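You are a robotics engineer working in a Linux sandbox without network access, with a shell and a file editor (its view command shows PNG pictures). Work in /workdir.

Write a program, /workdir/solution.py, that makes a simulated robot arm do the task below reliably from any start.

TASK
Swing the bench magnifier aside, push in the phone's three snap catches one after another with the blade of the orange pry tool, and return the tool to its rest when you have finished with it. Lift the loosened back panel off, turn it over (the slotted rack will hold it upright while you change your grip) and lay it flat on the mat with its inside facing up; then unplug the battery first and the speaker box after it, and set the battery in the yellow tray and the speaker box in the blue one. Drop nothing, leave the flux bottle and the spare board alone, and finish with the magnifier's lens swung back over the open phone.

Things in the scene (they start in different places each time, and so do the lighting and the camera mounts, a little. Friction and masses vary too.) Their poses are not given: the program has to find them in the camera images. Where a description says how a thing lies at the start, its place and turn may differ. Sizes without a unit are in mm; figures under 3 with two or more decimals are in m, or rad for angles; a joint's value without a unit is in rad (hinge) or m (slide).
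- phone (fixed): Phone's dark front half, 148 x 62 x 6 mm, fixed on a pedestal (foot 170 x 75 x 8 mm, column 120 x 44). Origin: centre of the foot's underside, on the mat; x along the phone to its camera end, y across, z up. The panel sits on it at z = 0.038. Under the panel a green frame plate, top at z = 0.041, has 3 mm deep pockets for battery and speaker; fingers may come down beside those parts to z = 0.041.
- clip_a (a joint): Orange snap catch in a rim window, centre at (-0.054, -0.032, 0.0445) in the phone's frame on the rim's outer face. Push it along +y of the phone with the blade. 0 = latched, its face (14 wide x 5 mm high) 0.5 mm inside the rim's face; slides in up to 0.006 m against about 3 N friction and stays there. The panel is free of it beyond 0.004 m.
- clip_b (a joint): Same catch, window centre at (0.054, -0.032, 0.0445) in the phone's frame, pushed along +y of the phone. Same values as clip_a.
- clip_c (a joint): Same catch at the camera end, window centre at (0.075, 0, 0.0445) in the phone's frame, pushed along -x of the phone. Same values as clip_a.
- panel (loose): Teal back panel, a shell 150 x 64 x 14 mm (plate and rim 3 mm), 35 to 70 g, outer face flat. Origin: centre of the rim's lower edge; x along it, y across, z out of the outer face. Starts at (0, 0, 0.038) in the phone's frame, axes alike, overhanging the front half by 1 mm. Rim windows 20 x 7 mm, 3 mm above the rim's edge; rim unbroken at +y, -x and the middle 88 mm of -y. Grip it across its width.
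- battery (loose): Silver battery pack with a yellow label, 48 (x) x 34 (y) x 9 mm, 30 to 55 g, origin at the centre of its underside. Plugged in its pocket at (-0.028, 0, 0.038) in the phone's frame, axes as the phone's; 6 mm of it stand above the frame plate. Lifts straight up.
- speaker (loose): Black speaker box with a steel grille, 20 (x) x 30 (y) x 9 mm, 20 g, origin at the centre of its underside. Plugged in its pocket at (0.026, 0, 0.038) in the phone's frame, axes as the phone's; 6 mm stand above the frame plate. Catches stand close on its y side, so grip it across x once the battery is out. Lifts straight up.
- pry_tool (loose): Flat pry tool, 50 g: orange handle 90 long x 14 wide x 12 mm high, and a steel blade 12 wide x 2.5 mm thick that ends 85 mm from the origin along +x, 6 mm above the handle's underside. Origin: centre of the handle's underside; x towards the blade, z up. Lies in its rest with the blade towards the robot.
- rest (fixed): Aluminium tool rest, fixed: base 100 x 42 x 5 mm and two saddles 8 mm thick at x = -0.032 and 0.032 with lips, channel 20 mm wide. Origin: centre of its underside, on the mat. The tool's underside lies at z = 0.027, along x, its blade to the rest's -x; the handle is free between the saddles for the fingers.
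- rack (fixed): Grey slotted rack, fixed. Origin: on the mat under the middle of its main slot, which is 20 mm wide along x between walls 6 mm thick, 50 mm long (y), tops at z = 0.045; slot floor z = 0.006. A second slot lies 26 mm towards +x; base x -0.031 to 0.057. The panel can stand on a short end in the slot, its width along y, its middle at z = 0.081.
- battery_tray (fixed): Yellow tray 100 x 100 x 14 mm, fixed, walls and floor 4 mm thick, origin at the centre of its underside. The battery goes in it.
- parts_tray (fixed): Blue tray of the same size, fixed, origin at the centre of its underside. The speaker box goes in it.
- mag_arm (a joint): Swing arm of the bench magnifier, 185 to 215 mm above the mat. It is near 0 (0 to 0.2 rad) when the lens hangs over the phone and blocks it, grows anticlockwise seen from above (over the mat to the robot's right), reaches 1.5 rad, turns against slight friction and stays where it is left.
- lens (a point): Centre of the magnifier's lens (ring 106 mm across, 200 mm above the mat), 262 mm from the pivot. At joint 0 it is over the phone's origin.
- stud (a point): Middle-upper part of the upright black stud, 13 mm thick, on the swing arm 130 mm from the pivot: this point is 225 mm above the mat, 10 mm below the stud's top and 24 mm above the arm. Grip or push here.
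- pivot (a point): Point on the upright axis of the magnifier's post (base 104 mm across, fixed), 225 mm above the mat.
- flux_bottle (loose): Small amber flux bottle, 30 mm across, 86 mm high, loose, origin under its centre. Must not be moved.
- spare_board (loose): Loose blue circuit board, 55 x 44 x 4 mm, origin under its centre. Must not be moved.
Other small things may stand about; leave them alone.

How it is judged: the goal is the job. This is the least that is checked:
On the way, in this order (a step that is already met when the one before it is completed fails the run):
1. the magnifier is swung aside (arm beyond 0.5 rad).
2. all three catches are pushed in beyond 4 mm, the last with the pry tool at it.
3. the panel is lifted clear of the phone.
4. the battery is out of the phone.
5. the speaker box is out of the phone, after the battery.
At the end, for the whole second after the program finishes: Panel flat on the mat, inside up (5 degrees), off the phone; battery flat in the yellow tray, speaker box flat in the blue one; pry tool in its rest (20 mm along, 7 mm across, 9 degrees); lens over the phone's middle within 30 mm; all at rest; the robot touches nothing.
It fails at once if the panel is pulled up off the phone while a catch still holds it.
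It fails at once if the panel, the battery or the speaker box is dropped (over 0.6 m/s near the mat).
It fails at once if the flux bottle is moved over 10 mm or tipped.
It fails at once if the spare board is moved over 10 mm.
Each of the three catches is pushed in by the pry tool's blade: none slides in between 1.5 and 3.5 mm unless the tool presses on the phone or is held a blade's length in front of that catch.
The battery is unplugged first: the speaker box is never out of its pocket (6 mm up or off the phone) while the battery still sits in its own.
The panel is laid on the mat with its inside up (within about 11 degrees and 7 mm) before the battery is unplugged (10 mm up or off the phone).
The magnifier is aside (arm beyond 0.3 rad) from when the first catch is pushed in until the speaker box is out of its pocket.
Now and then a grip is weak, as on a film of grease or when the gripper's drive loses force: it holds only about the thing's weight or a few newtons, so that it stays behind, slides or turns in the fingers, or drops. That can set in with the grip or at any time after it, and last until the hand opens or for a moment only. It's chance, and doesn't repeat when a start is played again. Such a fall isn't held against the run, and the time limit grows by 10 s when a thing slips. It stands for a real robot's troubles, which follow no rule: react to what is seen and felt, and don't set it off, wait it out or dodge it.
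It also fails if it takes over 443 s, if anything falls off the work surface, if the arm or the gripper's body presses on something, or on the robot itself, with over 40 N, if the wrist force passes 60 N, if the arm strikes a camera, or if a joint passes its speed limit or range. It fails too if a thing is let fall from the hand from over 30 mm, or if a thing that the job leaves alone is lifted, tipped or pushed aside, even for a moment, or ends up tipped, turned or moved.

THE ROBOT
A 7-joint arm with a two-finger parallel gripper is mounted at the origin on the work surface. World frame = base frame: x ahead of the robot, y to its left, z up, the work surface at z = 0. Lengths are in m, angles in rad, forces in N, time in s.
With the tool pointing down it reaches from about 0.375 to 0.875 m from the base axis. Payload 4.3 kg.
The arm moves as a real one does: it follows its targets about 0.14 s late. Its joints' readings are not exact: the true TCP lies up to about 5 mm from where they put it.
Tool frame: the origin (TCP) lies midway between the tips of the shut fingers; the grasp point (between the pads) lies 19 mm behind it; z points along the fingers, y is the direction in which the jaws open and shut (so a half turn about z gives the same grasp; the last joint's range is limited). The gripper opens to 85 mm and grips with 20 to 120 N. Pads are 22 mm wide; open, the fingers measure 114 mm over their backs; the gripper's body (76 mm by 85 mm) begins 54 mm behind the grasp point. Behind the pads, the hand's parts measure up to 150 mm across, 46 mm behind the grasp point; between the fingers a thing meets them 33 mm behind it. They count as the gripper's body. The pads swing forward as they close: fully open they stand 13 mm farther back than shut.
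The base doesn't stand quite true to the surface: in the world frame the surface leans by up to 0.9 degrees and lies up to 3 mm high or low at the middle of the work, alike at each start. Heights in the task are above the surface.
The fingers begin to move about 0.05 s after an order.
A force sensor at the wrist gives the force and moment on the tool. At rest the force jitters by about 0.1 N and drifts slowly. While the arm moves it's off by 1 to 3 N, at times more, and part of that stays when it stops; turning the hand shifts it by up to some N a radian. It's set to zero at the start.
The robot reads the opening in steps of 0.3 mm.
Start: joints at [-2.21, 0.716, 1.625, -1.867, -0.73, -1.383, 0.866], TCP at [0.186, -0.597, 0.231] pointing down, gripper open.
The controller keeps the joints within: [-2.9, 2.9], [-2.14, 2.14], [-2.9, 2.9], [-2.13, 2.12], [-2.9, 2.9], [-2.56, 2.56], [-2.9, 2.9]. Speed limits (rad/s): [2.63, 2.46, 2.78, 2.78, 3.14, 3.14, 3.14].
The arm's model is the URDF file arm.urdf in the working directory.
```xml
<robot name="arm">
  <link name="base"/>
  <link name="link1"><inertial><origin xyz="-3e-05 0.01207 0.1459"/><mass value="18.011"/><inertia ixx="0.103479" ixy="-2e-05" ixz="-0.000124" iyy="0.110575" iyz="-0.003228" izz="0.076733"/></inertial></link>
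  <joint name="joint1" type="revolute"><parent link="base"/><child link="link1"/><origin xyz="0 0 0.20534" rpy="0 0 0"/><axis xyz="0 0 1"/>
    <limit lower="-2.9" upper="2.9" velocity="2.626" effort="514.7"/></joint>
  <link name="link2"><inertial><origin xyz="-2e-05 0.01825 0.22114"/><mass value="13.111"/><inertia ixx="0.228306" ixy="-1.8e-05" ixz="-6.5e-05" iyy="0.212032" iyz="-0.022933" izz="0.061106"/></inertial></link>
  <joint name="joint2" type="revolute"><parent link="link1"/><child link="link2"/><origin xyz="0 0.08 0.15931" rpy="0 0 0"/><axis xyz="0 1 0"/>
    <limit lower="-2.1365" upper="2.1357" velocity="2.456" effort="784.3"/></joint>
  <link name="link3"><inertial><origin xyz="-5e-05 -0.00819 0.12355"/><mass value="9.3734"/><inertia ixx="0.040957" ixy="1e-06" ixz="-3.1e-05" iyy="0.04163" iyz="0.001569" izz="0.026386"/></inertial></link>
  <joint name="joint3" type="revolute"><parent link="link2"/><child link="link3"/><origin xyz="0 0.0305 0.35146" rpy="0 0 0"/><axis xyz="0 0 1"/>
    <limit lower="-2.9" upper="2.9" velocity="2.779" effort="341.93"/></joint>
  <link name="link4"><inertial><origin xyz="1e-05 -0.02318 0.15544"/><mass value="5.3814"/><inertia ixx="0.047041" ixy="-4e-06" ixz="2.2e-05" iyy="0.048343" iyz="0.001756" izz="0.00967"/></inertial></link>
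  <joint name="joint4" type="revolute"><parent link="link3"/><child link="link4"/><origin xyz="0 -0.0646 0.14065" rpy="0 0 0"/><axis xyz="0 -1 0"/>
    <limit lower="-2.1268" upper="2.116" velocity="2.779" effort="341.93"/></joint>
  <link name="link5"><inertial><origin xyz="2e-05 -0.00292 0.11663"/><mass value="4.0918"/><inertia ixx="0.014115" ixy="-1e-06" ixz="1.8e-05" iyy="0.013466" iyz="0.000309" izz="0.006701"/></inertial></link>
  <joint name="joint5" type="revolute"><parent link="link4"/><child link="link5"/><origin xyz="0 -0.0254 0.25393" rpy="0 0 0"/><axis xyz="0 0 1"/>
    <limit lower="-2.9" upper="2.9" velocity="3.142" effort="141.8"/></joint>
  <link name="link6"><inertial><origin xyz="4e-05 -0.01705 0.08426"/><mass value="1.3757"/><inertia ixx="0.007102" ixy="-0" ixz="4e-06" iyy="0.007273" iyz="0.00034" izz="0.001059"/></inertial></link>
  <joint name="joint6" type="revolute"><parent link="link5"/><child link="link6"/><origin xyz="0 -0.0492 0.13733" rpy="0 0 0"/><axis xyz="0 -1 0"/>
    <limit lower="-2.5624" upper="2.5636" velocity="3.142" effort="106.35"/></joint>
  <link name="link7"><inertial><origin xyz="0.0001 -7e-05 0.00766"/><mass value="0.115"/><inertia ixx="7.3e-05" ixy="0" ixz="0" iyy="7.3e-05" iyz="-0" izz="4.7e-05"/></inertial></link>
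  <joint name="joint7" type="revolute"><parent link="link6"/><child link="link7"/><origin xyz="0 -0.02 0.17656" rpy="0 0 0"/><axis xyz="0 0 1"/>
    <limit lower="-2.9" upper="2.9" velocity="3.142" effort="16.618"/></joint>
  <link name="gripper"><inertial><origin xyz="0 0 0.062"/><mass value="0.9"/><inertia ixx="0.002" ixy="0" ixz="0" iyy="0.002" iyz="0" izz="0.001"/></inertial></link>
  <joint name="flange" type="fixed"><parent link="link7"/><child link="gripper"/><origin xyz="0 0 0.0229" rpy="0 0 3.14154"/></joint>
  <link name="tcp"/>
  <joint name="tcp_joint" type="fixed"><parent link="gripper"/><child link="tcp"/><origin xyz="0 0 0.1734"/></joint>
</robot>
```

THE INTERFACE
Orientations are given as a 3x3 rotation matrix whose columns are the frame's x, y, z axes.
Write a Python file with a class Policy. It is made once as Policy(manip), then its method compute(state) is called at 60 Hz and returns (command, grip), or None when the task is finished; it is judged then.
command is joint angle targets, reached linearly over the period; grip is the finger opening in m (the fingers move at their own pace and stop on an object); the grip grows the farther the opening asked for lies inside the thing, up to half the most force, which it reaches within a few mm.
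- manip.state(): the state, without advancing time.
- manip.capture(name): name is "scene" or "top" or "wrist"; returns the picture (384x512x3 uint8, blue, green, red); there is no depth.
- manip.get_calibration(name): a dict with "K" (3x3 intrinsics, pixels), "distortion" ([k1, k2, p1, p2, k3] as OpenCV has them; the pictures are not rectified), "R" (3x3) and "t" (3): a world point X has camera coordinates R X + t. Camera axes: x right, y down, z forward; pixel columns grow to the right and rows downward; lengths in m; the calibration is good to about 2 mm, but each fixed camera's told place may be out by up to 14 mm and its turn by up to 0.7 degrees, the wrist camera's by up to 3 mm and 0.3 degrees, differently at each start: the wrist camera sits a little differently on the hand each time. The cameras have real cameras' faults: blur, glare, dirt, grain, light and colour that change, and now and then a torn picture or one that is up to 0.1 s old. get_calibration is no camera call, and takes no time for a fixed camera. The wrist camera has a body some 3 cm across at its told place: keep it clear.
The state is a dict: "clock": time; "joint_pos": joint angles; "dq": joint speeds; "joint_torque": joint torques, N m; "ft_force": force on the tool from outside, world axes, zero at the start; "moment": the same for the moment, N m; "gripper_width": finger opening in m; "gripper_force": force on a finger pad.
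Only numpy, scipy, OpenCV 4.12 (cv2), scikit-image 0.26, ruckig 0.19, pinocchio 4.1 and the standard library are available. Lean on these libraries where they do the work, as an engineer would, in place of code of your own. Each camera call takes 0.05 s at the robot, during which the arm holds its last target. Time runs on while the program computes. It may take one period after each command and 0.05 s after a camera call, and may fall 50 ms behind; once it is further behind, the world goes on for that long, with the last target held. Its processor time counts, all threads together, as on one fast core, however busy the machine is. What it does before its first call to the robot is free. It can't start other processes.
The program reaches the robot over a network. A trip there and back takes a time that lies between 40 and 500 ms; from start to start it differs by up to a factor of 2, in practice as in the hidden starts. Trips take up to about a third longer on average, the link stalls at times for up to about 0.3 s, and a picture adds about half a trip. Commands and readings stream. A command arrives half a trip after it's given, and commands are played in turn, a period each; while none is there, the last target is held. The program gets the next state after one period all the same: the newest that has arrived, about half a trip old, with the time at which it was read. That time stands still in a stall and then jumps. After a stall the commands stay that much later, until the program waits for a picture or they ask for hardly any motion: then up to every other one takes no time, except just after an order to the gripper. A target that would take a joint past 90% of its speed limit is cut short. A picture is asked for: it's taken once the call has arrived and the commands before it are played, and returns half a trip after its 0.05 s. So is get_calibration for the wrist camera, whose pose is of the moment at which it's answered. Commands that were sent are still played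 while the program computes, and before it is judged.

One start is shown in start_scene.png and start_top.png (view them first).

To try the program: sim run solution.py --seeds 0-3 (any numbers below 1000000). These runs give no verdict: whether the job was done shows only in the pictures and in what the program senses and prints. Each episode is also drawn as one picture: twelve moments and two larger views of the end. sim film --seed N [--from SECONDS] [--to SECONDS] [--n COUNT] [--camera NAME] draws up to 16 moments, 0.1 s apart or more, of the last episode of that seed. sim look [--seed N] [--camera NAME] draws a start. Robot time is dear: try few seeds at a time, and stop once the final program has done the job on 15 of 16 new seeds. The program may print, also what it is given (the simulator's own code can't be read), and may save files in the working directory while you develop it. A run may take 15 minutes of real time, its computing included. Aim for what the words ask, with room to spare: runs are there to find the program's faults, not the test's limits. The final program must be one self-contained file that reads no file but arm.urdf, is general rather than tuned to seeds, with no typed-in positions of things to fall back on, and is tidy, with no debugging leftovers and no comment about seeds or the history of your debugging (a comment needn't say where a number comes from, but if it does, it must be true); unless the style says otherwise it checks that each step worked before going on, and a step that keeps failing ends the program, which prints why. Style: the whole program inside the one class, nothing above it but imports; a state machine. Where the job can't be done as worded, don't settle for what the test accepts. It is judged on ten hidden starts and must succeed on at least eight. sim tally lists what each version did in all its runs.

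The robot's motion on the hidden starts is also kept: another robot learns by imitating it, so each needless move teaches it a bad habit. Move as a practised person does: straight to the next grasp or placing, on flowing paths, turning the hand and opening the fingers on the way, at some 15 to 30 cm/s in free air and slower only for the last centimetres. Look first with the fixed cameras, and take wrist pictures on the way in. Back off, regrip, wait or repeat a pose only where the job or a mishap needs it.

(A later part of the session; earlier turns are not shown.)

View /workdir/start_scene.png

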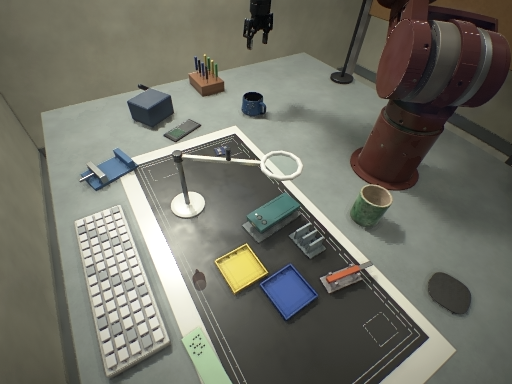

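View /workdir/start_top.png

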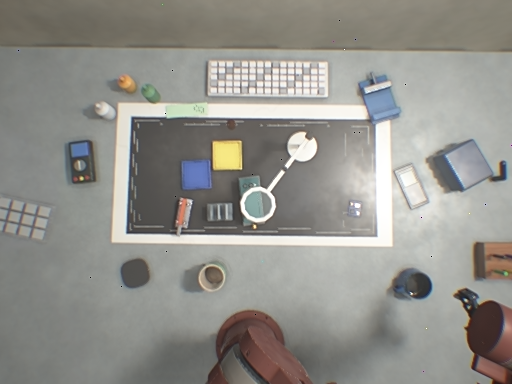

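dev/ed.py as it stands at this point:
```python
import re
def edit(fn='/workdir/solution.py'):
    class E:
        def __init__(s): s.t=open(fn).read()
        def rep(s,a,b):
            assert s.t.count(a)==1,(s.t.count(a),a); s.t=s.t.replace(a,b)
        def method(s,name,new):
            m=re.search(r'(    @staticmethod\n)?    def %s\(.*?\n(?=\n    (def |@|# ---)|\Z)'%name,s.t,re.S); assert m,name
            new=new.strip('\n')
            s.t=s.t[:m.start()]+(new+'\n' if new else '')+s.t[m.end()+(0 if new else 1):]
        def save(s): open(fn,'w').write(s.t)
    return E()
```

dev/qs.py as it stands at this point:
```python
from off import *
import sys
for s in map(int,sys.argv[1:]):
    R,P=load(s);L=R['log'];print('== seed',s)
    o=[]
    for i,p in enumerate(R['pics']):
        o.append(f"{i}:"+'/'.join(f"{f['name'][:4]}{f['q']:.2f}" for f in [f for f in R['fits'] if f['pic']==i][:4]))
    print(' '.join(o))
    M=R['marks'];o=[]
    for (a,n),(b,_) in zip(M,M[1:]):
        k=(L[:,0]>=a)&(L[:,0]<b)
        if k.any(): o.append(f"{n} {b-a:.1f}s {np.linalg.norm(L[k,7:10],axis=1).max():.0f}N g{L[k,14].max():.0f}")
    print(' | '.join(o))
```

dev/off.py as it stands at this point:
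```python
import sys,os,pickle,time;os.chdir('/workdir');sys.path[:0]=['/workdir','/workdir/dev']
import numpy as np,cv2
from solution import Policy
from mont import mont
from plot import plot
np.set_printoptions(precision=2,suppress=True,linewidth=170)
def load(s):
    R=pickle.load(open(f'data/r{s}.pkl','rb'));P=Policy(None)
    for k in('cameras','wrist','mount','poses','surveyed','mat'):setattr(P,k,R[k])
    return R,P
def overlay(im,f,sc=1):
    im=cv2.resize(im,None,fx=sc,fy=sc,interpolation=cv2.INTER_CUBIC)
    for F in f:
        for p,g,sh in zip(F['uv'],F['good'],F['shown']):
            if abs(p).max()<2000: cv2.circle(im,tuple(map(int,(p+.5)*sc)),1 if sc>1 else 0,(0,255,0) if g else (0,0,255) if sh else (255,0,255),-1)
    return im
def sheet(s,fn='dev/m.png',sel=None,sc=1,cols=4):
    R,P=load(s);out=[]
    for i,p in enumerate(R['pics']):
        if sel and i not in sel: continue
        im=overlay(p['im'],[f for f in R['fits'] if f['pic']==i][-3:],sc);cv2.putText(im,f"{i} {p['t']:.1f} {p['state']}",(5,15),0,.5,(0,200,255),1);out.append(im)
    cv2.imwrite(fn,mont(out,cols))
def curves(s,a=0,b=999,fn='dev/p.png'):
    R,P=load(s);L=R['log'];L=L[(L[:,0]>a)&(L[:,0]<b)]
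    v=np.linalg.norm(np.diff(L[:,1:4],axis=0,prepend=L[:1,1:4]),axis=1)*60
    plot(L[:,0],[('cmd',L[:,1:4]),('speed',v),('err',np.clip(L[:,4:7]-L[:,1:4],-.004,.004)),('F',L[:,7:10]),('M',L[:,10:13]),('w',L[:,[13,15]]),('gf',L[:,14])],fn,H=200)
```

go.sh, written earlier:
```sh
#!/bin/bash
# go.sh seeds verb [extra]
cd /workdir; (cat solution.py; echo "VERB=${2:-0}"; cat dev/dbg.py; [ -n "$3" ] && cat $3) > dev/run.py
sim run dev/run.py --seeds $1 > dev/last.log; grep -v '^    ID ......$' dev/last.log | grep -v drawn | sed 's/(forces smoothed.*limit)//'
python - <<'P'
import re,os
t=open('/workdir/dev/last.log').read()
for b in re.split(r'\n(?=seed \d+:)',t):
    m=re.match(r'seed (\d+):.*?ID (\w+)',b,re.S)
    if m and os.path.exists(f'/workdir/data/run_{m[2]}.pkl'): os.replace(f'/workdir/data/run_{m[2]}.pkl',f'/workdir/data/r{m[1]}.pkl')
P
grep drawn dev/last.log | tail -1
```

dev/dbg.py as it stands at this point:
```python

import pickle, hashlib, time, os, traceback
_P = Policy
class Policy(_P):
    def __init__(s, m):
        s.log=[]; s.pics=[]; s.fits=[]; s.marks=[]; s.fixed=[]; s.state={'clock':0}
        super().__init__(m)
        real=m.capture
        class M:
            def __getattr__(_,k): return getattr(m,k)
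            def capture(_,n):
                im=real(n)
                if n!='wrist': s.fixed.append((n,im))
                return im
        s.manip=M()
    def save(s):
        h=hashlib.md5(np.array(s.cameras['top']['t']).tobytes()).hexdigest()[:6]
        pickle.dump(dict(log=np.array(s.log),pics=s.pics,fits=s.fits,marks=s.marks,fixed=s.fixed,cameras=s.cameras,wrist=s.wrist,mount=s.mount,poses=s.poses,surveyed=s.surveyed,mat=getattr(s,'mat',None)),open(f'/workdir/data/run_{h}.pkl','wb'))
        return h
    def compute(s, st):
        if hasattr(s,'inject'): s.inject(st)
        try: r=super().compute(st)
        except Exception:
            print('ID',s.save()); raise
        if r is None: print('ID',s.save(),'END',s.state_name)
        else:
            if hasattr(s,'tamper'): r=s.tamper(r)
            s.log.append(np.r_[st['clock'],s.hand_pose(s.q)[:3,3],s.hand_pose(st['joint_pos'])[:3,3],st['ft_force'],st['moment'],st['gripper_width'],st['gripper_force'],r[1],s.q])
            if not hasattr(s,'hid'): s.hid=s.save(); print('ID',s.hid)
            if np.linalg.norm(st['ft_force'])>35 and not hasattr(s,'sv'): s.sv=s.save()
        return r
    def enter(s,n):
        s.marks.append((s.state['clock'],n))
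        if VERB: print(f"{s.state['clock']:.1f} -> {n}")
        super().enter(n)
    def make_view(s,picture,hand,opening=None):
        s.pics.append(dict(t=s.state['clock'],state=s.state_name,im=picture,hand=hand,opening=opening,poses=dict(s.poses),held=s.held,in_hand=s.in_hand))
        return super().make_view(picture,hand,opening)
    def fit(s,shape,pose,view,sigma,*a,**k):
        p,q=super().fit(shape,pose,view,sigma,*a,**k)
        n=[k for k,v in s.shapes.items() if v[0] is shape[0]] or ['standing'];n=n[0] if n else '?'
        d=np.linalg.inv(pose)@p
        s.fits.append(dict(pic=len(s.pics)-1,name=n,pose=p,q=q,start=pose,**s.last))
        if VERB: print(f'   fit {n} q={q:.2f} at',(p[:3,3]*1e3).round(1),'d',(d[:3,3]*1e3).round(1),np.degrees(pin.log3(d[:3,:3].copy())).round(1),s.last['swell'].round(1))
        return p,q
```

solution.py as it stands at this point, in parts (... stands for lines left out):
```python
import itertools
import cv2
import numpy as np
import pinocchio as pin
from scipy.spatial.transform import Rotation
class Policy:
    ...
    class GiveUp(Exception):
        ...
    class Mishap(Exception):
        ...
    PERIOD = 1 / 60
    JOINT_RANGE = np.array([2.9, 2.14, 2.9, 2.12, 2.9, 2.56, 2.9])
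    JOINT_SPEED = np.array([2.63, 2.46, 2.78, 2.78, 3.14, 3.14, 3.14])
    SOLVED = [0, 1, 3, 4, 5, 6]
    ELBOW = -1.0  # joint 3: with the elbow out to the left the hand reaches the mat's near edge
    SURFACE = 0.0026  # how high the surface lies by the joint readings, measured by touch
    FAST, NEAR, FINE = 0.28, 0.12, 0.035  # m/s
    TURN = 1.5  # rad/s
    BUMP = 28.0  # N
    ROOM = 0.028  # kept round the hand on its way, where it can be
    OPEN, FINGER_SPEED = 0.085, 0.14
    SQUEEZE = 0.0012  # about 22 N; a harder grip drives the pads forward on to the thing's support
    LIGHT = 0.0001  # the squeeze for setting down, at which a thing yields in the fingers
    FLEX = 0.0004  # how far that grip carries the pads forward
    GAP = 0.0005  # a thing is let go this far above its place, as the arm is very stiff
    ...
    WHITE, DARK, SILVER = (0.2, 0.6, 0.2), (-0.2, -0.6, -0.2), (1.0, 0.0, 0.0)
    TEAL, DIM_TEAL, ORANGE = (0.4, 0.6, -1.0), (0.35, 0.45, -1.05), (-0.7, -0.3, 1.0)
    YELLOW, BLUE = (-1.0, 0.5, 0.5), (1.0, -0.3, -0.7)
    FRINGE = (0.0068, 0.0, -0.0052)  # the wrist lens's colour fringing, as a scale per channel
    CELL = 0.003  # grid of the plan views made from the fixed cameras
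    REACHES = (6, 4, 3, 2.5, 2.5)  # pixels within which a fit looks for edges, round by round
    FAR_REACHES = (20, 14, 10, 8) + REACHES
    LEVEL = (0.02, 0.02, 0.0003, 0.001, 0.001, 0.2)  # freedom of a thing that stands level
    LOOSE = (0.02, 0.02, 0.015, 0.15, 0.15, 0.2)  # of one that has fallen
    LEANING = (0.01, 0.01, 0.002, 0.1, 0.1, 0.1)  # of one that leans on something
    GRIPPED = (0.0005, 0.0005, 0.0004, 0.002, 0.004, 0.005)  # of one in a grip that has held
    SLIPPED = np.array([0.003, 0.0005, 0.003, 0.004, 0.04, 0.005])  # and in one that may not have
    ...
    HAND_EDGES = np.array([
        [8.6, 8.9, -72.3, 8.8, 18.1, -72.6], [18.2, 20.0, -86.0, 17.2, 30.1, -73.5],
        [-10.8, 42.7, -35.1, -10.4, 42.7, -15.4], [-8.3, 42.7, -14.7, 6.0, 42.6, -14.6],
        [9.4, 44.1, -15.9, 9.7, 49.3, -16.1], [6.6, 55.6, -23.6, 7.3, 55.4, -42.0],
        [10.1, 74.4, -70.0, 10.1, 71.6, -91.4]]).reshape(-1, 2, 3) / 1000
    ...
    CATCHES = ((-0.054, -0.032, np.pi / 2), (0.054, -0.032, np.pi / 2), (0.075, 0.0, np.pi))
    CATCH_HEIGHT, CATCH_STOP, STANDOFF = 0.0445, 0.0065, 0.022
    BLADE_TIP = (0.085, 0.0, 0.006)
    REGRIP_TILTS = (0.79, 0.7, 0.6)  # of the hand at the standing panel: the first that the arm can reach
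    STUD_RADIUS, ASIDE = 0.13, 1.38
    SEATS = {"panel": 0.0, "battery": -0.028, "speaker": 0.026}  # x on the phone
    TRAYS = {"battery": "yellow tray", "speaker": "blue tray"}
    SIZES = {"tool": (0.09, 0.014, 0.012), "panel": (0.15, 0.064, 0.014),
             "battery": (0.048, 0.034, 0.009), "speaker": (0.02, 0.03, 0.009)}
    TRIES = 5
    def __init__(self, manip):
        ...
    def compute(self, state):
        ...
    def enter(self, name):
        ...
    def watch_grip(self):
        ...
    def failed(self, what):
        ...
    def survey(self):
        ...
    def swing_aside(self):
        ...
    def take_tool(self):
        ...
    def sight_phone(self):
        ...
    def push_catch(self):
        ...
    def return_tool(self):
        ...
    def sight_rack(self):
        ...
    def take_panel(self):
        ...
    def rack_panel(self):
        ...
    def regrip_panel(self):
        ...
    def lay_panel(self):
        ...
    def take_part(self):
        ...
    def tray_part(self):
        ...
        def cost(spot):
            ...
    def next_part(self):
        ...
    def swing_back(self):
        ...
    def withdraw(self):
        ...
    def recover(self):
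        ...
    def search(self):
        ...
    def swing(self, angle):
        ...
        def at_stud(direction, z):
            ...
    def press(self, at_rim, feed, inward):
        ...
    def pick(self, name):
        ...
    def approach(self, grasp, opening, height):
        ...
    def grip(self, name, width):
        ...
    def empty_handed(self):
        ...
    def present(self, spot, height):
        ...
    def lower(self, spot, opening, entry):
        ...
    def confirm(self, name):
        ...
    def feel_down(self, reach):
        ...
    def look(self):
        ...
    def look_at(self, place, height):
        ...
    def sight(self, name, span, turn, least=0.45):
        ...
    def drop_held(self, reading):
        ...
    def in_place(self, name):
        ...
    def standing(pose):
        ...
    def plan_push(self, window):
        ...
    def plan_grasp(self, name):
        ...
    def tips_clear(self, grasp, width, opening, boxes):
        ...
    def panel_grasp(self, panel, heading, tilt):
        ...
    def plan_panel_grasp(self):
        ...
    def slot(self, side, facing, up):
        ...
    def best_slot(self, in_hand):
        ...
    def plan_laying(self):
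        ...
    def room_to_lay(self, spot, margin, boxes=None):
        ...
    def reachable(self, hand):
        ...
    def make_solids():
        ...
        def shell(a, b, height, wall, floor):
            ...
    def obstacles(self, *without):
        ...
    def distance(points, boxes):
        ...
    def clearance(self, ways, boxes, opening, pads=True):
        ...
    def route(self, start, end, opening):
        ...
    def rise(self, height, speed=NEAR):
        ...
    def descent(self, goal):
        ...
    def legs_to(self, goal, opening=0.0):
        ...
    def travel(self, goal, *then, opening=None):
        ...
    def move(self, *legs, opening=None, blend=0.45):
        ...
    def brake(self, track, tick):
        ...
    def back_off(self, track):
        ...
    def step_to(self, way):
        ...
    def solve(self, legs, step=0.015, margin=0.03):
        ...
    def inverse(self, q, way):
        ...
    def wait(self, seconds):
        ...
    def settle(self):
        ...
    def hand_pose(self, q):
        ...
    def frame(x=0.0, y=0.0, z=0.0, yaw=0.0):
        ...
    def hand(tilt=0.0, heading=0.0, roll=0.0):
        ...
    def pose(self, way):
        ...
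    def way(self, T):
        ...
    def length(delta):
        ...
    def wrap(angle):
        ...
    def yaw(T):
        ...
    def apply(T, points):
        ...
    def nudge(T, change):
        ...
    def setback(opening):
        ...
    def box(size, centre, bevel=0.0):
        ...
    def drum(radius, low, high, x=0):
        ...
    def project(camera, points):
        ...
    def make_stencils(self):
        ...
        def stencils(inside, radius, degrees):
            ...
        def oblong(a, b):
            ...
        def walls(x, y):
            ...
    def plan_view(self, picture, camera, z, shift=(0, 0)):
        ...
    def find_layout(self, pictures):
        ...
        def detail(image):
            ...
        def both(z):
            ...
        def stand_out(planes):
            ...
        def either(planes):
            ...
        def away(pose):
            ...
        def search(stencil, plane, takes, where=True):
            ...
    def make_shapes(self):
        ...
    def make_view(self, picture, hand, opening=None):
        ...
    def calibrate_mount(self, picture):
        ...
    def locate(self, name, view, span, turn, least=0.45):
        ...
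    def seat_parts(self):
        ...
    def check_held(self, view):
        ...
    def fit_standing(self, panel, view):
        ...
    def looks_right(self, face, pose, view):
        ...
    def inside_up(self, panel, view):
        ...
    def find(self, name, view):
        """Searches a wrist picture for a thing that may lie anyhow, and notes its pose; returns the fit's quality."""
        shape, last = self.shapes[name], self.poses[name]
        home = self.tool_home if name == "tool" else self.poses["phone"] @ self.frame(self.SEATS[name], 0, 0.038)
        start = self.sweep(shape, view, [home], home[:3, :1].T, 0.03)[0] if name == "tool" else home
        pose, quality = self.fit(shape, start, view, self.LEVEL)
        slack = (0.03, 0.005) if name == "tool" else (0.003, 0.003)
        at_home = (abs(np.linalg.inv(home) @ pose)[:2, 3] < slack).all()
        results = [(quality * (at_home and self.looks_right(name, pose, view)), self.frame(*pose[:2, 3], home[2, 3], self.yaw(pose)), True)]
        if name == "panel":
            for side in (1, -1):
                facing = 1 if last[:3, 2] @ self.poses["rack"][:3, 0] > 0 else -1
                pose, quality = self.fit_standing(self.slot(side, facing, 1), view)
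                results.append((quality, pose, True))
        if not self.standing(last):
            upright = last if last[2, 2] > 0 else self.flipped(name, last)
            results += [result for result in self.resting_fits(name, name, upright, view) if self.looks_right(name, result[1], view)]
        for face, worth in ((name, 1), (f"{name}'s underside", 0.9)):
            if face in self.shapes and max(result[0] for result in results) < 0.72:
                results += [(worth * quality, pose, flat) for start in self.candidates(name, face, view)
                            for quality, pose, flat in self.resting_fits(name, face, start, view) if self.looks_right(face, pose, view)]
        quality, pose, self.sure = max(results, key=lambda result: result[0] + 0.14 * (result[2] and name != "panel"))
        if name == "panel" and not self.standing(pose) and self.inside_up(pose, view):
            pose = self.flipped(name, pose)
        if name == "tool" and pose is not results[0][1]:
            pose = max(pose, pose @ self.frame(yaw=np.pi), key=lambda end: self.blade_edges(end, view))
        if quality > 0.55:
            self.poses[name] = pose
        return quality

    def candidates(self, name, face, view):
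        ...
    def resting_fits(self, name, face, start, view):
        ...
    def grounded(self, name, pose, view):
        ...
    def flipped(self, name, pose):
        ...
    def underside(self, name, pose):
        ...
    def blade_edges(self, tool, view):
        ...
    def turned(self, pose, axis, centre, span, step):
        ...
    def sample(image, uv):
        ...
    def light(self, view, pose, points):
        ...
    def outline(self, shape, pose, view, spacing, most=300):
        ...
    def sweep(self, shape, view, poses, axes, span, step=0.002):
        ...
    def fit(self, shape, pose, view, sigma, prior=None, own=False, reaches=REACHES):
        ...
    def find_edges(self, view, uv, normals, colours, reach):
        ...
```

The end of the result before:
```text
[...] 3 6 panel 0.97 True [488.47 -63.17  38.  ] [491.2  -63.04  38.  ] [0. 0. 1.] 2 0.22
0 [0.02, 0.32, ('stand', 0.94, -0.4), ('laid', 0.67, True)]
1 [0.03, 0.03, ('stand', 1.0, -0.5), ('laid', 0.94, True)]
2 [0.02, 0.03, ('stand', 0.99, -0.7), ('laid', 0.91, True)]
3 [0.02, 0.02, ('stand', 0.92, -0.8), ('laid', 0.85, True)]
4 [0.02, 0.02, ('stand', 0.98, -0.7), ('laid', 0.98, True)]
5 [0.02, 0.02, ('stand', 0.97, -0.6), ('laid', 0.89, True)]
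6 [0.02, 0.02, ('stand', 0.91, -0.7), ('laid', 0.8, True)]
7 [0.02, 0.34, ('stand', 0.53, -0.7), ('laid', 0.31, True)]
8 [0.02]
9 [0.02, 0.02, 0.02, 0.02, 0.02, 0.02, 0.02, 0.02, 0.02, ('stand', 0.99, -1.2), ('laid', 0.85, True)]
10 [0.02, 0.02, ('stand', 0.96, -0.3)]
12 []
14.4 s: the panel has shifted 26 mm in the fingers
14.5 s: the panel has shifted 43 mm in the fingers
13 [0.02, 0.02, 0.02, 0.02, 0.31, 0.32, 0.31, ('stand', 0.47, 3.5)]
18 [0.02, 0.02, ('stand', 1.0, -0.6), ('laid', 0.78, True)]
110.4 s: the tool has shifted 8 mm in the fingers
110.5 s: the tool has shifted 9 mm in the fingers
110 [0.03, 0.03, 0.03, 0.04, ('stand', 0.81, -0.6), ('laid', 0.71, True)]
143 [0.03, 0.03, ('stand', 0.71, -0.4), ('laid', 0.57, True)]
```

```bash
cd /workdir/dev && python - <<'E'
from ed import edit
e=edit()
e.rep('for result in results) < 0.72:','for result in results) < (0.82 if face == name else 0.7):')
e.save()
s=open('dbg.py').read()
s=s.replace("        s.marks.append((s.state['clock'],n))\n","        s.marks.append((s.state['clock'],n))\n        if n in('recover','search','rack_panel','swing_back'): s.save()\n")
open('dbg.py','w').write(s)
E
./go.sh 101,116,118,119 0; python qs.py 101 116 118 119; ./go.sh 124,126,129,134 0; python qs.py 124 126 129 134
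```

```text
seed 101: ran (79.21 s, 0.9 s of it while the program computed)
  peaks : {'wrist_N': 22.49, 'joint_speed': 0.6}
  printed:
    ID 2a89bb END done
seed 116: ran (75.28 s, 0.62 s of it while the program computed)
  peaks : {'wrist_N': 17.45, 'joint_speed': 0.6}
  printed:
    49.5 s: the panel isn't seen to lie where it was put
    ID ca937c END done
seed 118: ran (85.99 s, 0.92 s of it while the program computed)
  peaks : {'wrist_N': 32.14, 'joint_speed': 0.61}
  printed:
    16.4 s: the grip on the tool slackened
    17.4 s: the tool slipped out of the fingers
    ID cc58e5 END done
seed 119: ran (76.62 s, 1.08 s of it while the program computed)
  peaks : {'wrist_N': 20.74, 'joint_speed': 0.6}
  printed:
    ID 20d23c END done
4 run
seed 119 drawn, picture: /workdir/pics/film_112_119.png
== seed 101
0:hand0.89/hand0.89 1:magn0.85/phon0.68 2:magn0.70 3:tool0.93 4:phon0.99/bott0.61/tool0.96/tool0.96 5:tool0.86 6:rack0.85 7:pane0.82/pane0.83/pane0.82 8:stan0.96 9:pane0.96 10:yell0.77 11:blue0.75 12:magn0.79 13:magn0.86
swing_aside 10.4s 5N g1 | take_tool 5.4s 5N g9 | sight_phone 3.2s 12N g25 | push_catch 3.9s 6N g24 | push_catch 4.1s 11N g24 | push_catch 4.9s 14N g24 | return_tool 3.5s 15N g24 | sight_rack 2.9s 4N g0 | take_panel 3.3s 6N g8 | rack_panel 6.1s 16N g24 | regrip_panel 2.7s 4N g4 | lay_panel 3.9s 7N g24 | take_part 3.6s 13N g11 | tray_part 4.0s 23N g20 | take_part 3.4s 6N g10 | tray_part 3.5s 10N g19 | swing_back 7.7s 5N g1 | withdraw 1.2s 2N g0
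== seed 116
0:hand0.96/hand0.96 1:magn0.84/phon0.59 2:magn0.80 3:tool0.79 4:phon1.00/bott1.00/tool0.87/tool0.94 5:tool0.90 6:rack0.76 7:pane0.77/pane0.77/pane0.76 8:stan0.86 9:pane0.57 10:pane0.08/stan0.00/stan0.00/pane0.94 11:yell0.89 12:blue0.92 13:magn0.86 14:magn0.88
swing_aside 9.0s 5N g2 | take_tool 5.5s 3N g0 | sight_phone 2.7s 12N g25 | push_catch 3.6s 5N g24 | push_catch 4.2s 13N g24 | push_catch 4.3s 13N g24 | return_tool 3.6s 11N g24 | sight_rack 2.1s 2N g0 | take_panel 2.4s 5N g4 | rack_panel 5.5s 16N g24 | regrip_panel 2.6s 5N g9 | lay_panel 4.1s 4N g24 | search 2.5s 3N g0 | take_part 2.6s 9N g11 | tray_part 3.6s 18N g20 | take_part 3.0s 6N g12 | tray_part 3.7s 10N g19 | swing_back 7.6s 4N g1 | withdraw 1.1s 2N g0
== seed 118
0:hand0.94/hand0.93 1:magn0.71/phon0.57 2:magn0.73 3:tool0.72 4:tool0.97/tool0.90/tool1.00/tool0.89 5:phon0.99/bott0.06/tool0.91/tool0.99 6:tool0.85 7:rack0.82 8:pane1.00/pane1.00/pane1.00 9:stan0.97 10:pane0.94 11:yell0.85 12:blue0.90 13:magn0.73 14:magn0.74
swing_aside 10.1s 5N g2 | take_tool 6.1s 5N g6 | sight_phone 1.3s 16N g25 | recover 0.7s 3N g0 | search 2.4s 3N g0 | take_tool 2.4s 8N g6 | sight_phone 3.1s 24N g26 | push_catch 3.6s 7N g25 | push_catch 4.0s 15N g25 | push_catch 4.5s 13N g25 | return_tool 4.0s 15N g25 | sight_rack 2.5s 2N g0 | take_panel 2.4s 22N g8 | rack_panel 6.1s 33N g27 | regrip_panel 2.7s 4N g7 | lay_panel 3.9s 6N g21 | take_part 3.5s 20N g12 | tray_part 3.9s 25N g19 | take_part 3.3s 3N g6 | tray_part 4.1s 10N g19 | swing_back 8.6s 6N g2 | withdraw 1.2s 2N g0
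== seed 119
0:hand0.91/hand0.91 1:magn0.84/phon0.81 2:magn0.77 3:tool0.87 4:phon1.00/bott0.82/tool0.83/tool0.86 5:tool0.83 6:rack0.91 7:pane0.74/pane0.75/pane0.75 8:stan0.77 9:pane0.91 10:yell0.83 11:blue0.84 12:magn0.83 13:magn0.84
swing_aside 9.8s 4N g2 | take_tool 5.3s 5N g10 | sight_phone 3.2s 13N g25 | push_catch 4.2s 7N g24 | push_catch 4.6s 21N g24 | push_catch 4.9s 16N g24 | return_tool 3.7s 13N g24 | sight_rack 2.2s 4N g0 | take_panel 2.8s 5N g2 | rack_panel 5.7s 18N g25 | regrip_panel 2.6s 4N g7 | lay_panel 4.5s 7N g21 | take_part 3.1s 13N g11 | tray_part 3.4s 21N g20 | take_part 2.9s 5N g10 | tray_part 3.5s 9N g19 | swing_back 7.4s 4N g2 | withdraw 1.3s 2N g0
seed 124: ran (77.98 s, 0.92 s of it while the program computed)
  peaks : {'wrist_N': 15.88, 'joint_speed': 0.6}
  printed:
    ID d96ead END done
seed 126: ran (74.81 s, 0.99 s of it while the program computed)
  peaks : {'wrist_N': 25.49, 'joint_speed': 0.6}
  printed:
    ID b1676b END done
seed 129: ran (76.02 s, 1.0 s of it while the program computed)
  peaks : {'wrist_N': 15.89, 'joint_speed': 0.6}
  printed:
    ID a347bd END done
seed 134: ran (84.37 s, 1.31 s of it while the program computed)
  peaks : {'wrist_N': 20.91, 'joint_speed': 0.6}
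  printed:
    38.6 s: the wrist camera doesn't find the rack
    44.7 s: the hand bumped into something in state rack_panel
    51.3 s: the panel has shifted 2 mm in the fingers
    ID 7003f4 END done
4 run
seed 134 drawn, picture: /workdir/pics/film_116_134.png
== seed 124
0:hand0.97/hand0.96 1:magn0.82/phon0.69 2:magn0.81 3:tool0.98 4:phon0.95/bott0.62/tool0.88/tool0.92 5:tool0.91 6:rack0.83 7:pane0.62/pane0.61/pane0.60 8:stan0.68 9:pane0.78 10:yell0.75 11:blue0.82 12:magn0.84 13:magn0.89
swing_aside 10.7s 4N g1 | take_tool 5.7s 7N g10 | sight_phone 3.0s 17N g25 | push_catch 4.1s 7N g24 | push_catch 4.2s 16N g24 | push_catch 5.1s 16N g24 | return_tool 4.2s 13N g25 | sight_rack 2.3s 4N g0 | take_panel 2.6s 3N g0 | rack_panel 6.1s 18N g25 | regrip_panel 2.9s 5N g10 | lay_panel 4.0s 7N g21 | take_part 3.1s 7N g9 | tray_part 3.4s 13N g20 | take_part 2.5s 4N g8 | tray_part 3.5s 10N g20 | swing_back 7.8s 4N g2 | withdraw 1.2s 2N g0
== seed 126
0:hand0.95/hand0.95 1:magn0.86/phon0.74 2:magn0.83 3:tool0.78 4:phon0.96/bott0.86/tool0.74/tool0.85 5:tool0.71 6:rack0.94 7:pane0.88/pane0.90/pane0.89 8:stan0.99 9:pane0.78 10:yell0.94 11:blue0.85 12:magn0.82 13:magn0.86
swing_aside 9.7s 6N g2 | take_tool 5.3s 4N g6 | sight_phone 2.8s 12N g25 | push_catch 4.3s 6N g24 | push_catch 4.4s 13N g24 | push_catch 5.5s 12N g24 | return_tool 3.3s 10N g25 | sight_rack 2.1s 2N g0 | take_panel 2.7s 6N g5 | rack_panel 5.5s 16N g25 | regrip_panel 2.7s 5N g11 | lay_panel 4.4s 4N g22 | take_part 2.8s 15N g11 | tray_part 3.3s 26N g20 | take_part 2.8s 6N g12 | tray_part 3.4s 10N g19 | swing_back 7.2s 4N g1 | withdraw 1.1s 2N g0
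== seed 129
0:hand0.97/hand0.97 1:magn0.83/phon0.62 2:magn0.74 3:tool0.99 4:phon1.00/bott0.56/tool0.91/tool0.91 5:tool0.81 6:rack0.81 7:pane0.69/pane0.68/pane0.68 8:stan0.99 9:pane0.95 10:yell0.90 11:blue0.90 12:magn0.83 13:magn0.84
swing_aside 9.8s 6N g2 | take_tool 5.2s 4N g9 | sight_phone 2.7s 11N g25 | push_catch 4.0s 6N g24 | push_catch 4.5s 13N g24 | push_catch 4.8s 11N g24 | return_tool 3.1s 14N g24 | sight_rack 2.8s 3N g0 | take_panel 3.2s 6N g8 | rack_panel 5.9s 16N g25 | regrip_panel 2.6s 4N g11 | lay_panel 3.8s 6N g21 | take_part 3.1s 8N g11 | tray_part 3.8s 15N g20 | take_part 3.3s 6N g12 | tray_part 3.4s 10N g19 | swing_back 7.4s 4N g1 | withdraw 1.1s 2N g0
== seed 134
0:hand0.96/hand0.96 1:magn0.83/phon0.57 2:magn0.82 3:tool0.94 4:phon0.98/bott0.00/tool0.78/tool0.85 5:tool0.74 6:rack0.54 7:rack0.88 8:pane0.77/pane0.76/pane0.76/pane0.77 9:pane0.73/pane0.80/pane0.79/pane0.71 10:stan0.92 11:pane0.77 12:yell0.80 13:blue0.80 14:magn0.81 15:magn0.85
swing_aside 10.5s 5N g1 | take_tool 5.7s 5N g10 | sight_phone 3.1s 12N g25 | push_catch 4.2s 6N g24 | push_catch 4.4s 16N g24 | push_catch 4.7s 12N g24 | return_tool 3.6s 14N g24 | sight_rack 4.2s 3N g0 | take_panel 3.1s 7N g8 | rack_panel 1.2s 33N g28 | recover 1.0s 3N g28 | rack_panel 6.7s 4N g28 | regrip_panel 2.7s 5N g10 | lay_panel 4.7s 4N g21 | take_part 3.5s 15N g12 | tray_part 3.4s 21N g19 | take_part 2.9s 3N g8 | tray_part 3.7s 9N g19 | swing_back 8.1s 4N g1 | withdraw 1.4s 2N g0
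```

```bash
cd /workdir/dev; python -c "
from off import *
for s in(134,118):
  R,P=load(s);L=R['log'];t=[t for t,n in R['marks'] if n=='rack_panel'][0];print(s,[ (f['name'],f['pose'][:3,3]*1e3) for f in R['fits'] if f['name']=='phone'])
  for r in L[(L[:,0]>t-.7)&(L[:,0]<t+1.3)][::6]:print(r[0].round(1),(r[1:4]-r[4:7])*1e3,r[7:10],r[14].round(1))
out=[]
for s,sel in((116,(9,)),(134,(4,6,7)),(118,(5,)),(124,(4,7)),(126,(4,))):
  R,P=load(s)
  for i in sel:out.append(overlay(R['pics'][i]['im'],[f for f in R['fits'] if f['pic']==i][:2]))
cv2.imwrite('dev/m.png',mont(out,4))
"
```

View /workdir/dev/m.png

```text
134 [('phone', array([543.78, -31.93,  -0.01])), ('phone', array([545.34, -33.12,  -0.1 ]))]
42.8 [  3.2    1.12 -10.76] [ 0.5  -0.16  0.01] 0.0
42.9 [ 1.54  0.21 -7.1 ] [ 0.1  -0.43  0.08] 0.0
43.0 [ 0.56 -0.27 -3.94] [ 0.    0.16 -0.23] 0.0
43.1 [ 0.34 -0.53 -1.3 ] [ 0.57  0.44 -0.73] 0.0
43.2 [ 0.42 -0.51 -0.35] [ 0.24  0.5  -0.47] 0.0
43.3 [ 0.36 -0.51 -0.29] [ 0.4   0.41 -0.03] 0.0
43.4 [ 0.3  -0.53 -0.21] [ 0.42  0.5  -0.43] 0.0
43.5 [ 0.24 -0.54 -0.24] [2.63 0.43 9.16] 15.1
43.6 [ 0.04 -0.62 -0.12] [-3.02 -1.31 13.76] 24.6
43.7 [ 0.03 -0.63  0.93] [-3.42 -0.93 13.85] 24.7
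43.8 [ 0.03 -0.63  3.54] [-3.45 -0.92 14.04] 24.7
43.9 [ 0.05 -0.63  8.61] [-3.3  -1.07 14.02] 24.7
44.0 [-0.13 -0.02 17.29] [-3.2  -0.8  13.87] 24.7
44.1 [-1.88  4.88 29.93] [-3.34 -1.   13.85] 24.7
44.2 [-6.64 17.58 45.35] [-3.34 -0.77 13.97] 24.7
44.3 [-14.01  36.16  62.1 ] [-2.44 -0.38  9.9 ] 24.6
44.4 [-22.63  55.93  78.28] [ 0.41  0.19 -1.1 ] 24.7
44.5 [-31.59  75.34  87.21] [0.09 0.5  0.3 ] 27.6
44.6 [-36.72  86.86  83.45] [ 0.22  1.19 -2.42] 27.5
44.7 [-36.24  85.17  71.82] [ 0.76  0.93 -1.35] 27.5
118 [('phone', array([ 496.09, -100.25,   -0.01])), ('phone', array([ 498.13, -105.28,   -0.04]))]
46.3 [ -0.75   2.77 -11.89] [-0.1   0.25 -0.25] 0.0
46.4 [-0.92 -0.66 -9.49] [-0.05  0.24  0.38] 0.0
46.5 [ 0.31 -1.4  -6.34] [0.4  0.24 0.3 ] 0.0
46.6 [ 1.19 -1.1  -2.07] [ 0.59  0.33 -0.05] 0.0
46.7 [ 1.6  -1.08 -0.54] [-0.24 -0.18  0.08] 0.0
46.8 [ 1.01 -1.11 -0.21] [ 0.15 -0.12  0.28] 0.0
46.9 [ 0.24 -1.13 -0.05] [-0.07 -0.83  0.48] 0.1
47.0 [-0.05 -0.94 -0.05] [  6.78 -18.64  23.42] 19.7
47.2 [-0.09 -0.93  0.18] [  5.38 -18.56  26.1 ] 24.3
47.2 [-0.08 -0.93  1.46] [  5.25 -18.32  26.25] 24.3
47.4 [-0.07 -0.94  4.39] [  5.39 -18.5   25.93] 24.3
47.4 [-0.05 -0.93  9.99] [  5.48 -18.53  26.34] 24.3
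47.5 [ 0.13 -0.31 19.77] [  5.26 -18.29  26.34] 24.3
47.6 [ 0.93  3.6  35.5 ] [  5.14 -18.35  26.2 ] 24.3
47.8 [ 2.38 12.62 56.9 ] [  5.37 -18.71  26.27] 24.3
47.8 [ 3.81 24.96 81.23] [ -8.17 -19.56   8.16] 24.2
47.9 [  4.48  38.06 104.73] [ -4.25 -12.5   -3.35] 24.9
48.0 [  4.41  51.1  123.7 ] [-6.67 -0.68  0.36] 27.2
48.1 [  4.39  63.35 125.89] [-1.08  0.79 -0.98] 26.8
48.2 [  5.61  73.42 111.35] [ 0.3  -0.49 -0.5 ] 26.8
```

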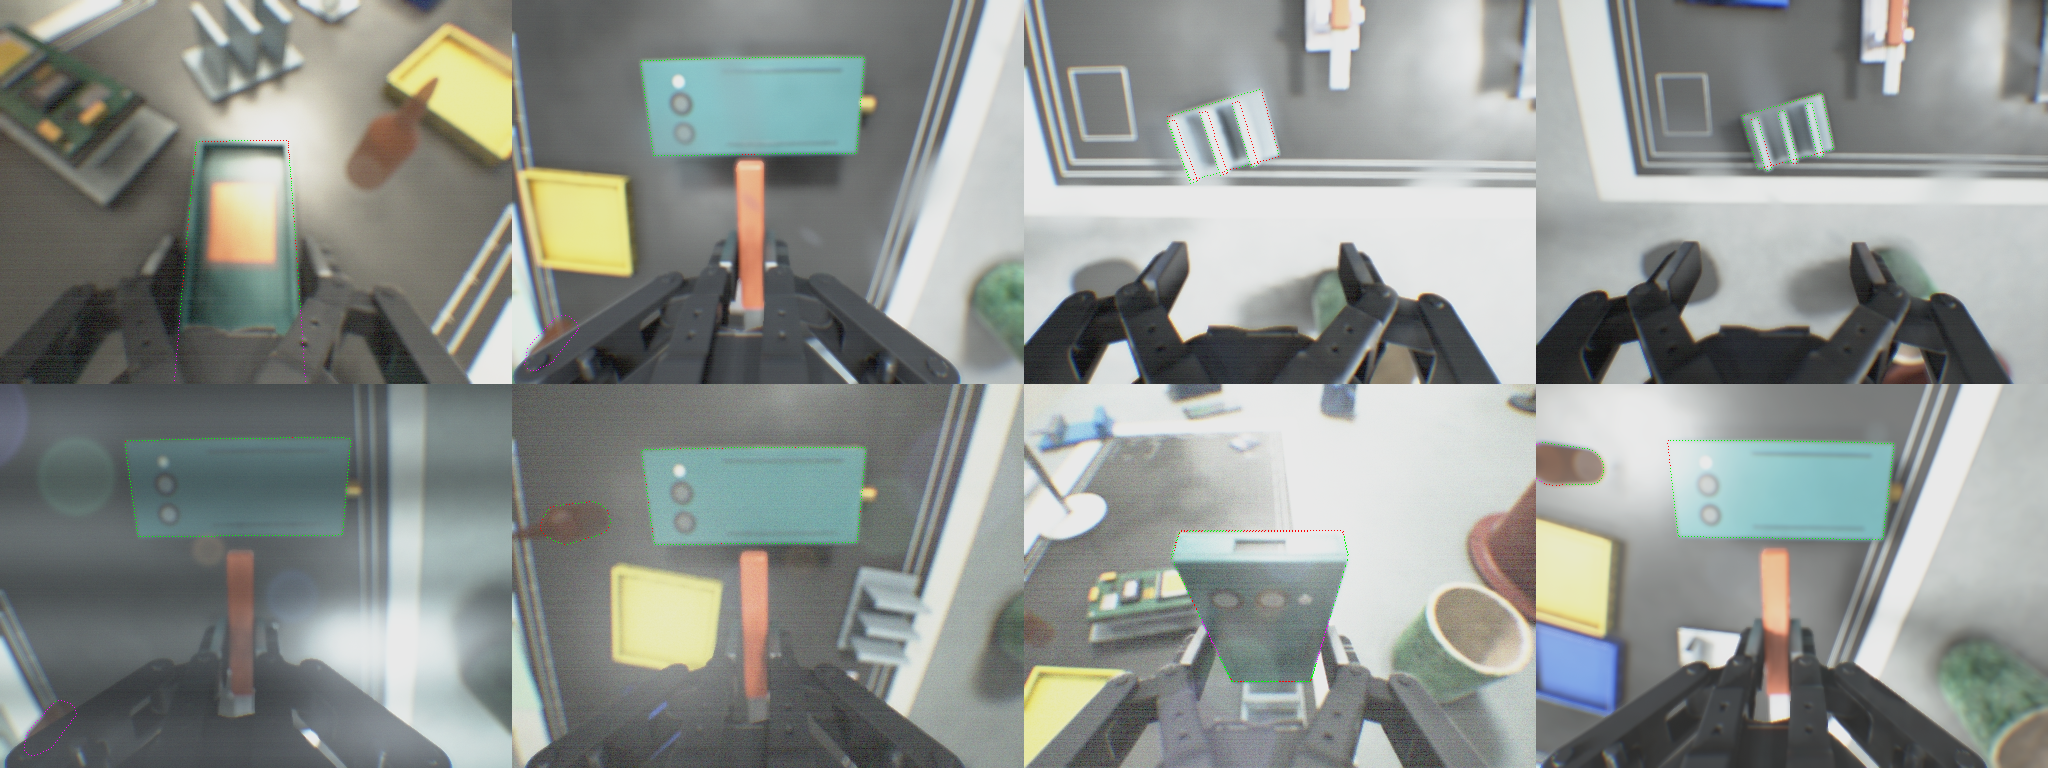

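```bash
cd /workdir/dev; python -c "
from off import *
for s in(134,118,119):
  R,P=load(s);L=R['log'];t=[t for t,n in R['marks'] if n=='rack_panel'][0];i0=np.searchsorted(L[:,0],t+.15);ph=R['poses']['phone'][:3,:3];print(s)
  k=i0+np.argmax(L[i0:,6]-L[i0,6]>.0003)
  for r in L[k-2:k+22]:print(r[0].round(2),(r[4:7]-L[i0,4:7])@ph*1e3,r[7:10]@ph,r[10:13]@ph,r[14].round(1))
"
```

```text
134
44.32 [0.17 0.02 0.1 ] [ 0.07  0.39 -0.52] [-0.02 -0.49  0.01] 24.5
44.33 [0.26 0.04 0.24] [ 0.36  0.43 -0.77] [-0.01 -0.55 -0.  ] 24.7
44.35 [0.39 0.04 0.46] [ 0.27  0.37 -0.73] [-0.01 -0.55  0.  ] 24.7
44.37 [0.56 0.06 0.73] [ 0.55  0.31 -0.68] [-0.01 -0.56  0.  ] 24.7
44.38 [0.66 0.07 0.9 ] [ 0.43  0.14 -1.1 ] [-0.   -0.56  0.  ] 24.7
44.39 [0.91 0.1  1.31] [ 0.05  0.18 -0.94] [-0.   -0.57  0.  ] 24.7
44.42 [1.42 0.16 2.66] [-0.1   0.3  -0.83] [-0.   -0.59 -0.  ] 24.7
44.44 [1.54 0.19 3.74] [-18.19  -0.21  -4.72] [-0.13  1.35  0.1 ] 24.3
44.45 [1.56 0.2  4.38] [-25.5   -0.41  -6.23] [-0.16  2.02  0.15] 24.5
44.47 [1.47 0.22 5.86] [-32.11  -1.33  -8.09] [-0.22  2.47  0.22] 25.2
44.48 [1.54 0.21 7.49] [0.16 0.48 0.3 ] [-0.   -0.44 -0.  ] 27.6
44.5 [1.62 0.23 9.14] [ 0.43  0.71 -1.06] [-0.01 -0.57 -0.  ] 27.5
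44.52 [ 1.81  0.3  11.55] [ 0.84 -0.48 -2.25] [-0.05 -0.62  0.04] 27.5
44.54 [ 1.86  0.58 13.43] [ 1.18 -0.5  -2.33] [-0.04 -0.61  0.03] 27.5
44.55 [ 1.82  0.8  14.44] [ 0.7  -0.07 -2.91] [-0.02 -0.61  0.  ] 27.5
44.57 [ 1.62  1.28 16.57] [ 0.54  0.55 -2.6 ] [-0.01 -0.61 -0.  ] 27.5
44.58 [ 1.35  1.78 18.84] [ 0.38  1.15 -2.42] [-0.01 -0.58 -0.  ] 27.5
44.6 [ 1.08  2.3  21.17] [ 0.92  0.76 -1.68] [-0.03 -0.56  0.01] 27.5
44.62 [ 0.81  2.92 23.46] [ 0.7  -0.05 -1.68] [-0.03 -0.56  0.02] 27.5
44.63 [ 0.58  3.7  25.68] [ 0.95  0.24 -1.41] [-0.05 -0.56  0.03] 27.5
44.65 [ 0.39  4.7  27.86] [ 0.88  0.02 -1.34] [-0.06 -0.56  0.04] 27.5
44.67 [ 0.2   5.97 30.  ] [ 0.15  0.6  -1.8 ] [-0.07 -0.57  0.04] 27.5
44.68 [-0.02  7.53 32.13] [ 0.88  0.82 -1.35] [-0.08 -0.57  0.04] 27.5
44.7 [-0.27  9.38 34.32] [ 1.31  0.58 -1.25] [-0.08 -0.57  0.05] 27.5
118
47.86 [0.18 0.04 0.2 ] [ -6.25 -21.39   0.94] [-3.12  0.48  2.91] 24.5
47.87 [0.23 0.03 0.25] [ -5.61 -21.51  -2.06] [-3.04 -0.05  2.92] 24.5
47.88 [0.34 0.03 0.42] [ -4.37 -21.28  -4.05] [-2.97 -0.44  2.9 ] 24.7
47.92 [ 0.6  -0.    0.95] [ -3.13 -17.81  -3.85] [-2.42 -0.57  2.36] 24.8
47.93 [ 0.78 -0.03  1.32] [ -2.89 -14.84  -3.38] [-2.02 -0.58  1.95] 24.9
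47.94 [ 0.88 -0.04  1.54] [ -2.39 -12.99  -3.35] [-1.81 -0.57  1.74] 24.9
47.96 [ 1.12 -0.07  2.03] [-2.26 -9.91 -2.72] [-1.35 -0.56  1.28] 25.0
47.98 [ 1.41 -0.1   2.6 ] [-1.13 -6.91 -1.81] [-0.91 -0.57  0.84] 25.1
47.99 [ 1.73 -0.09  3.31] [ 0.02 -3.88 -1.22] [-0.4  -0.56  0.43] 25.2
48.01 [ 1.94 -0.01  4.24] [-19.08  -4.38  -5.39] [-0.49  1.48  0.59] 24.3
48.01 [ 1.94 -0.01  4.24] [-19.08  -4.38  -5.39] [-0.49  1.48  0.59] 24.3
48.02 [2.13 0.07 5.3 ] [-6.51 -1.64  0.36] [-0.24 -0.18  0.36] 27.2
48.04 [2.35 0.19 6.67] [-0.96 -0.56 -0.28] [-0.02 -0.44  0.01] 26.8
48.08 [2.82 0.36 9.52] [ 0.    0.97 -2.06] [ 0.   -0.6  -0.01] 26.8
48.1 [ 3.18  0.44 12.12] [-0.12  0.27 -0.95] [-0.02 -0.61  0.02] 26.8
48.12 [ 3.23  0.62 14.16] [-0.42 -0.2  -1.25] [-0.01 -0.63  0.02] 26.8
48.12 [ 3.19  0.75 15.29] [-0.42  0.21 -1.9 ] [-0.03 -0.64  0.03] 26.8
48.14 [ 3.    1.11 17.8 ] [-1.18  0.62 -0.98] [-0.02 -0.61  0.01] 26.8
48.16 [ 2.74  1.55 20.53] [-1.43 -0.49 -1.04] [-0.02 -0.6   0.01] 26.8
48.18 [ 2.46  1.96 23.4 ] [-1.34 -0.61 -0.81] [-0.   -0.58 -0.02] 26.8
48.19 [ 2.25  2.33 26.38] [-0.12 -0.07 -1.28] [-0.01 -0.57 -0.01] 26.8
48.21 [ 2.13  2.69 29.43] [-0.31 -0.51 -1.42] [-0.03 -0.56  0.02] 26.8
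48.22 [ 2.09  3.14 32.53] [ 0.45 -0.72 -1.03] [-0.05 -0.56  0.03] 26.8
48.25 [ 2.19  4.11 37.27] [ 0.36 -0.45 -0.5 ] [-0.08 -0.56  0.02] 26.8
119
41.52 [0.23 0.04 0.24] [-0.54 -0.66 -0.97] [-0.13 -0.53  0.16] 24.6
41.52 [0.23 0.04 0.24] [-0.54 -0.66 -0.97] [-0.13 -0.53  0.16] 24.6
41.54 [0.34 0.08 0.44] [-0.68 -1.63 -1.55] [-0.31 -0.55  0.39] 24.6
41.58 [0.67 0.15 1.01] [-1.69 -7.49 -2.35] [-1.1  -0.59  1.19] 24.7
41.59 [0.91 0.18 1.43] [ -2.09 -10.5   -3.7 ] [-1.54 -0.61  1.59] 24.7
41.61 [1.16 0.19 2.01] [ -1.84 -10.83  -3.91] [-1.6  -0.69  1.64] 24.8
41.62 [1.41 0.19 2.78] [-0.92 -8.09 -3.33] [-1.31 -0.72  1.37] 24.8
41.64 [1.66 0.21 3.72] [-0.89 -2.32 -1.24] [-0.46 -0.65  0.59] 24.9
41.65 [1.78 0.23 4.26] [ 0.03  0.64 -0.75] [-0.03 -0.65  0.02] 25.0
41.67 [2.03 0.29 5.47] [ 0.58  0.61 -0.51] [ 0.01 -0.59 -0.01] 25.0
41.68 [2.26 0.33 6.81] [ 0.64  0.8  -1.12] [ 0.   -0.59 -0.02] 25.0
41.7 [2.46 0.34 8.3 ] [ 0.45  0.04 -1.61] [-0.01 -0.61  0.01] 25.0
41.72 [2.63 0.37 9.91] [ 0.58  0.11 -0.75] [-0.02 -0.6   0.01] 25.0
41.74 [ 2.69  0.53 12.61] [ 0.97 -0.25 -1.53] [-0.04 -0.65  0.02] 25.0
41.76 [ 2.44  0.8  14.74] [ 0.81 -0.76 -1.42] [-0.04 -0.63  0.03] 25.0
41.78 [ 2.05  1.25 17.  ] [-0.09 -0.3  -0.65] [-0.05 -0.59  0.02] 25.0
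41.79 [ 1.63  1.88 19.26] [-0.59 -0.97 -0.89] [-0.05 -0.56  0.02] 25.0
41.79 [ 1.63  1.88 19.26] [-0.59 -0.97 -0.89] [-0.05 -0.56  0.02] 25.0
41.81 [ 1.26  2.62 21.44] [-0.36  0.8  -0.98] [-0.04 -0.55  0.02] 25.0
41.83 [ 0.85  3.9  24.55] [ 0.26  0.41 -0.84] [-0.04 -0.55  0.02] 25.0
41.85 [ 0.65  4.9  26.52] [ 0.49  0.03 -1.53] [-0.05 -0.56  0.02] 25.0
41.87 [ 0.47  6.04 28.44] [ 0.78 -0.42 -1.51] [-0.08 -0.57  0.05] 25.0
41.88 [ 0.27  7.44 30.34] [ 0.47  0.37 -1.02] [-0.1  -0.58  0.05] 25.0
41.9 [ 0.01  9.15 32.26] [ 1.04 -0.94 -1.03] [-0.1  -0.58  0.06] 25.0
```

```bash
cd /workdir/dev; cat > lift.py <<'E'
from off import *
rows={}
for s in map(int,sys.argv[1:]):
  R,P=load(s);L=R['log'];c=0
  for t,n in R['marks']:
    if n not in('sight_phone','rack_panel','lay_panel','tray_part'):continue
    if n=='tray_part':c+=1;n+=str(c)
    i0=np.searchsorted(L[:,0],t+.15);seg=L[i0:i0+90];u=seg[0,4:6]/np.linalg.norm(seg[0,4:6]);d=seg[:,4:7]-seg[0,4:7]
    k=[np.argmax(d[:,2]>z) for z in(.001,.002,.004,.007,.01)]
    rows.setdefault(n,[]).append(np.r_[d[k,:2]@u*1e3,d[k,:2]@[-u[1],u[0]]*1e3,np.linalg.norm(seg[k[0]:k[-1]+2,7:10],axis=1).max()])
for n,r in rows.items():r=np.array(r);print(n,'\n',r.mean(0),'\n',r.std(0),r[:,-1].round())
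E
python lift.py 0 1 2 3 4 5 6 18 101 116 118 119 124 126 129 134 143
```

```text
sight_phone 
 [ 0.13  0.07 -0.07 -0.17 -0.31 -0.26 -0.75 -1.55 -2.32 -2.71  4.39] 
 [0.22 0.32 0.44 0.41 0.37 0.22 0.22 0.36 0.47 0.62 6.88] [23.  2.  2.  3.  2.  3.  2.  2.  2.  1.  1. 24.  2.  2.  2.  3.  3.  2.]
rack_panel 
 [0.79 1.17 1.58 1.83 1.95 0.2  0.19 0.17 0.12 0.13 7.8 ] 
 [0.16 0.41 0.52 0.84 1.06 0.14 0.21 0.34 0.51 0.63 8.61] [16.  2.  2.  2.  3. 12. 17.  5.  3.  2. 20. 12.  2.  2.  3. 33.  2.  2.]
lay_panel 
 [ 0.37  0.53  0.45  0.14 -0.06  0.51  0.6   0.69  0.77  0.83  1.78] 
 [0.27 0.41 0.65 0.74 0.85 0.53 0.57 0.73 0.93 1.09 0.49] [2. 2. 2. 2. 2. 2. 1. 1. 1. 2. 2. 1. 1. 2. 2. 2. 3.]
tray_part1 
 [ 0.06 -0.11 -0.56 -0.96 -1.06  0.11 -0.11 -0.78 -1.56 -1.99  1.72] 
 [0.49 0.72 0.93 0.96 1.04 0.35 0.52 0.62 0.54 0.63 0.32] [2. 1. 1. 1. 2. 2. 2. 2. 2. 2. 1. 2. 2. 1. 2. 2. 2.]
tray_part2 
 [ 0.45  0.5   0.42  0.27 -0.05  0.13 -0.18 -1.01 -2.05 -2.48  2.19] 
 [0.11 0.21 0.23 0.26 0.44 0.23 0.36 0.4  0.37 0.47 2.28] [ 2.  1. 11.  2.  3.  1.  1.  2.  1.  2.  1.  2.  2.  2.  1.  1.  1.]
```

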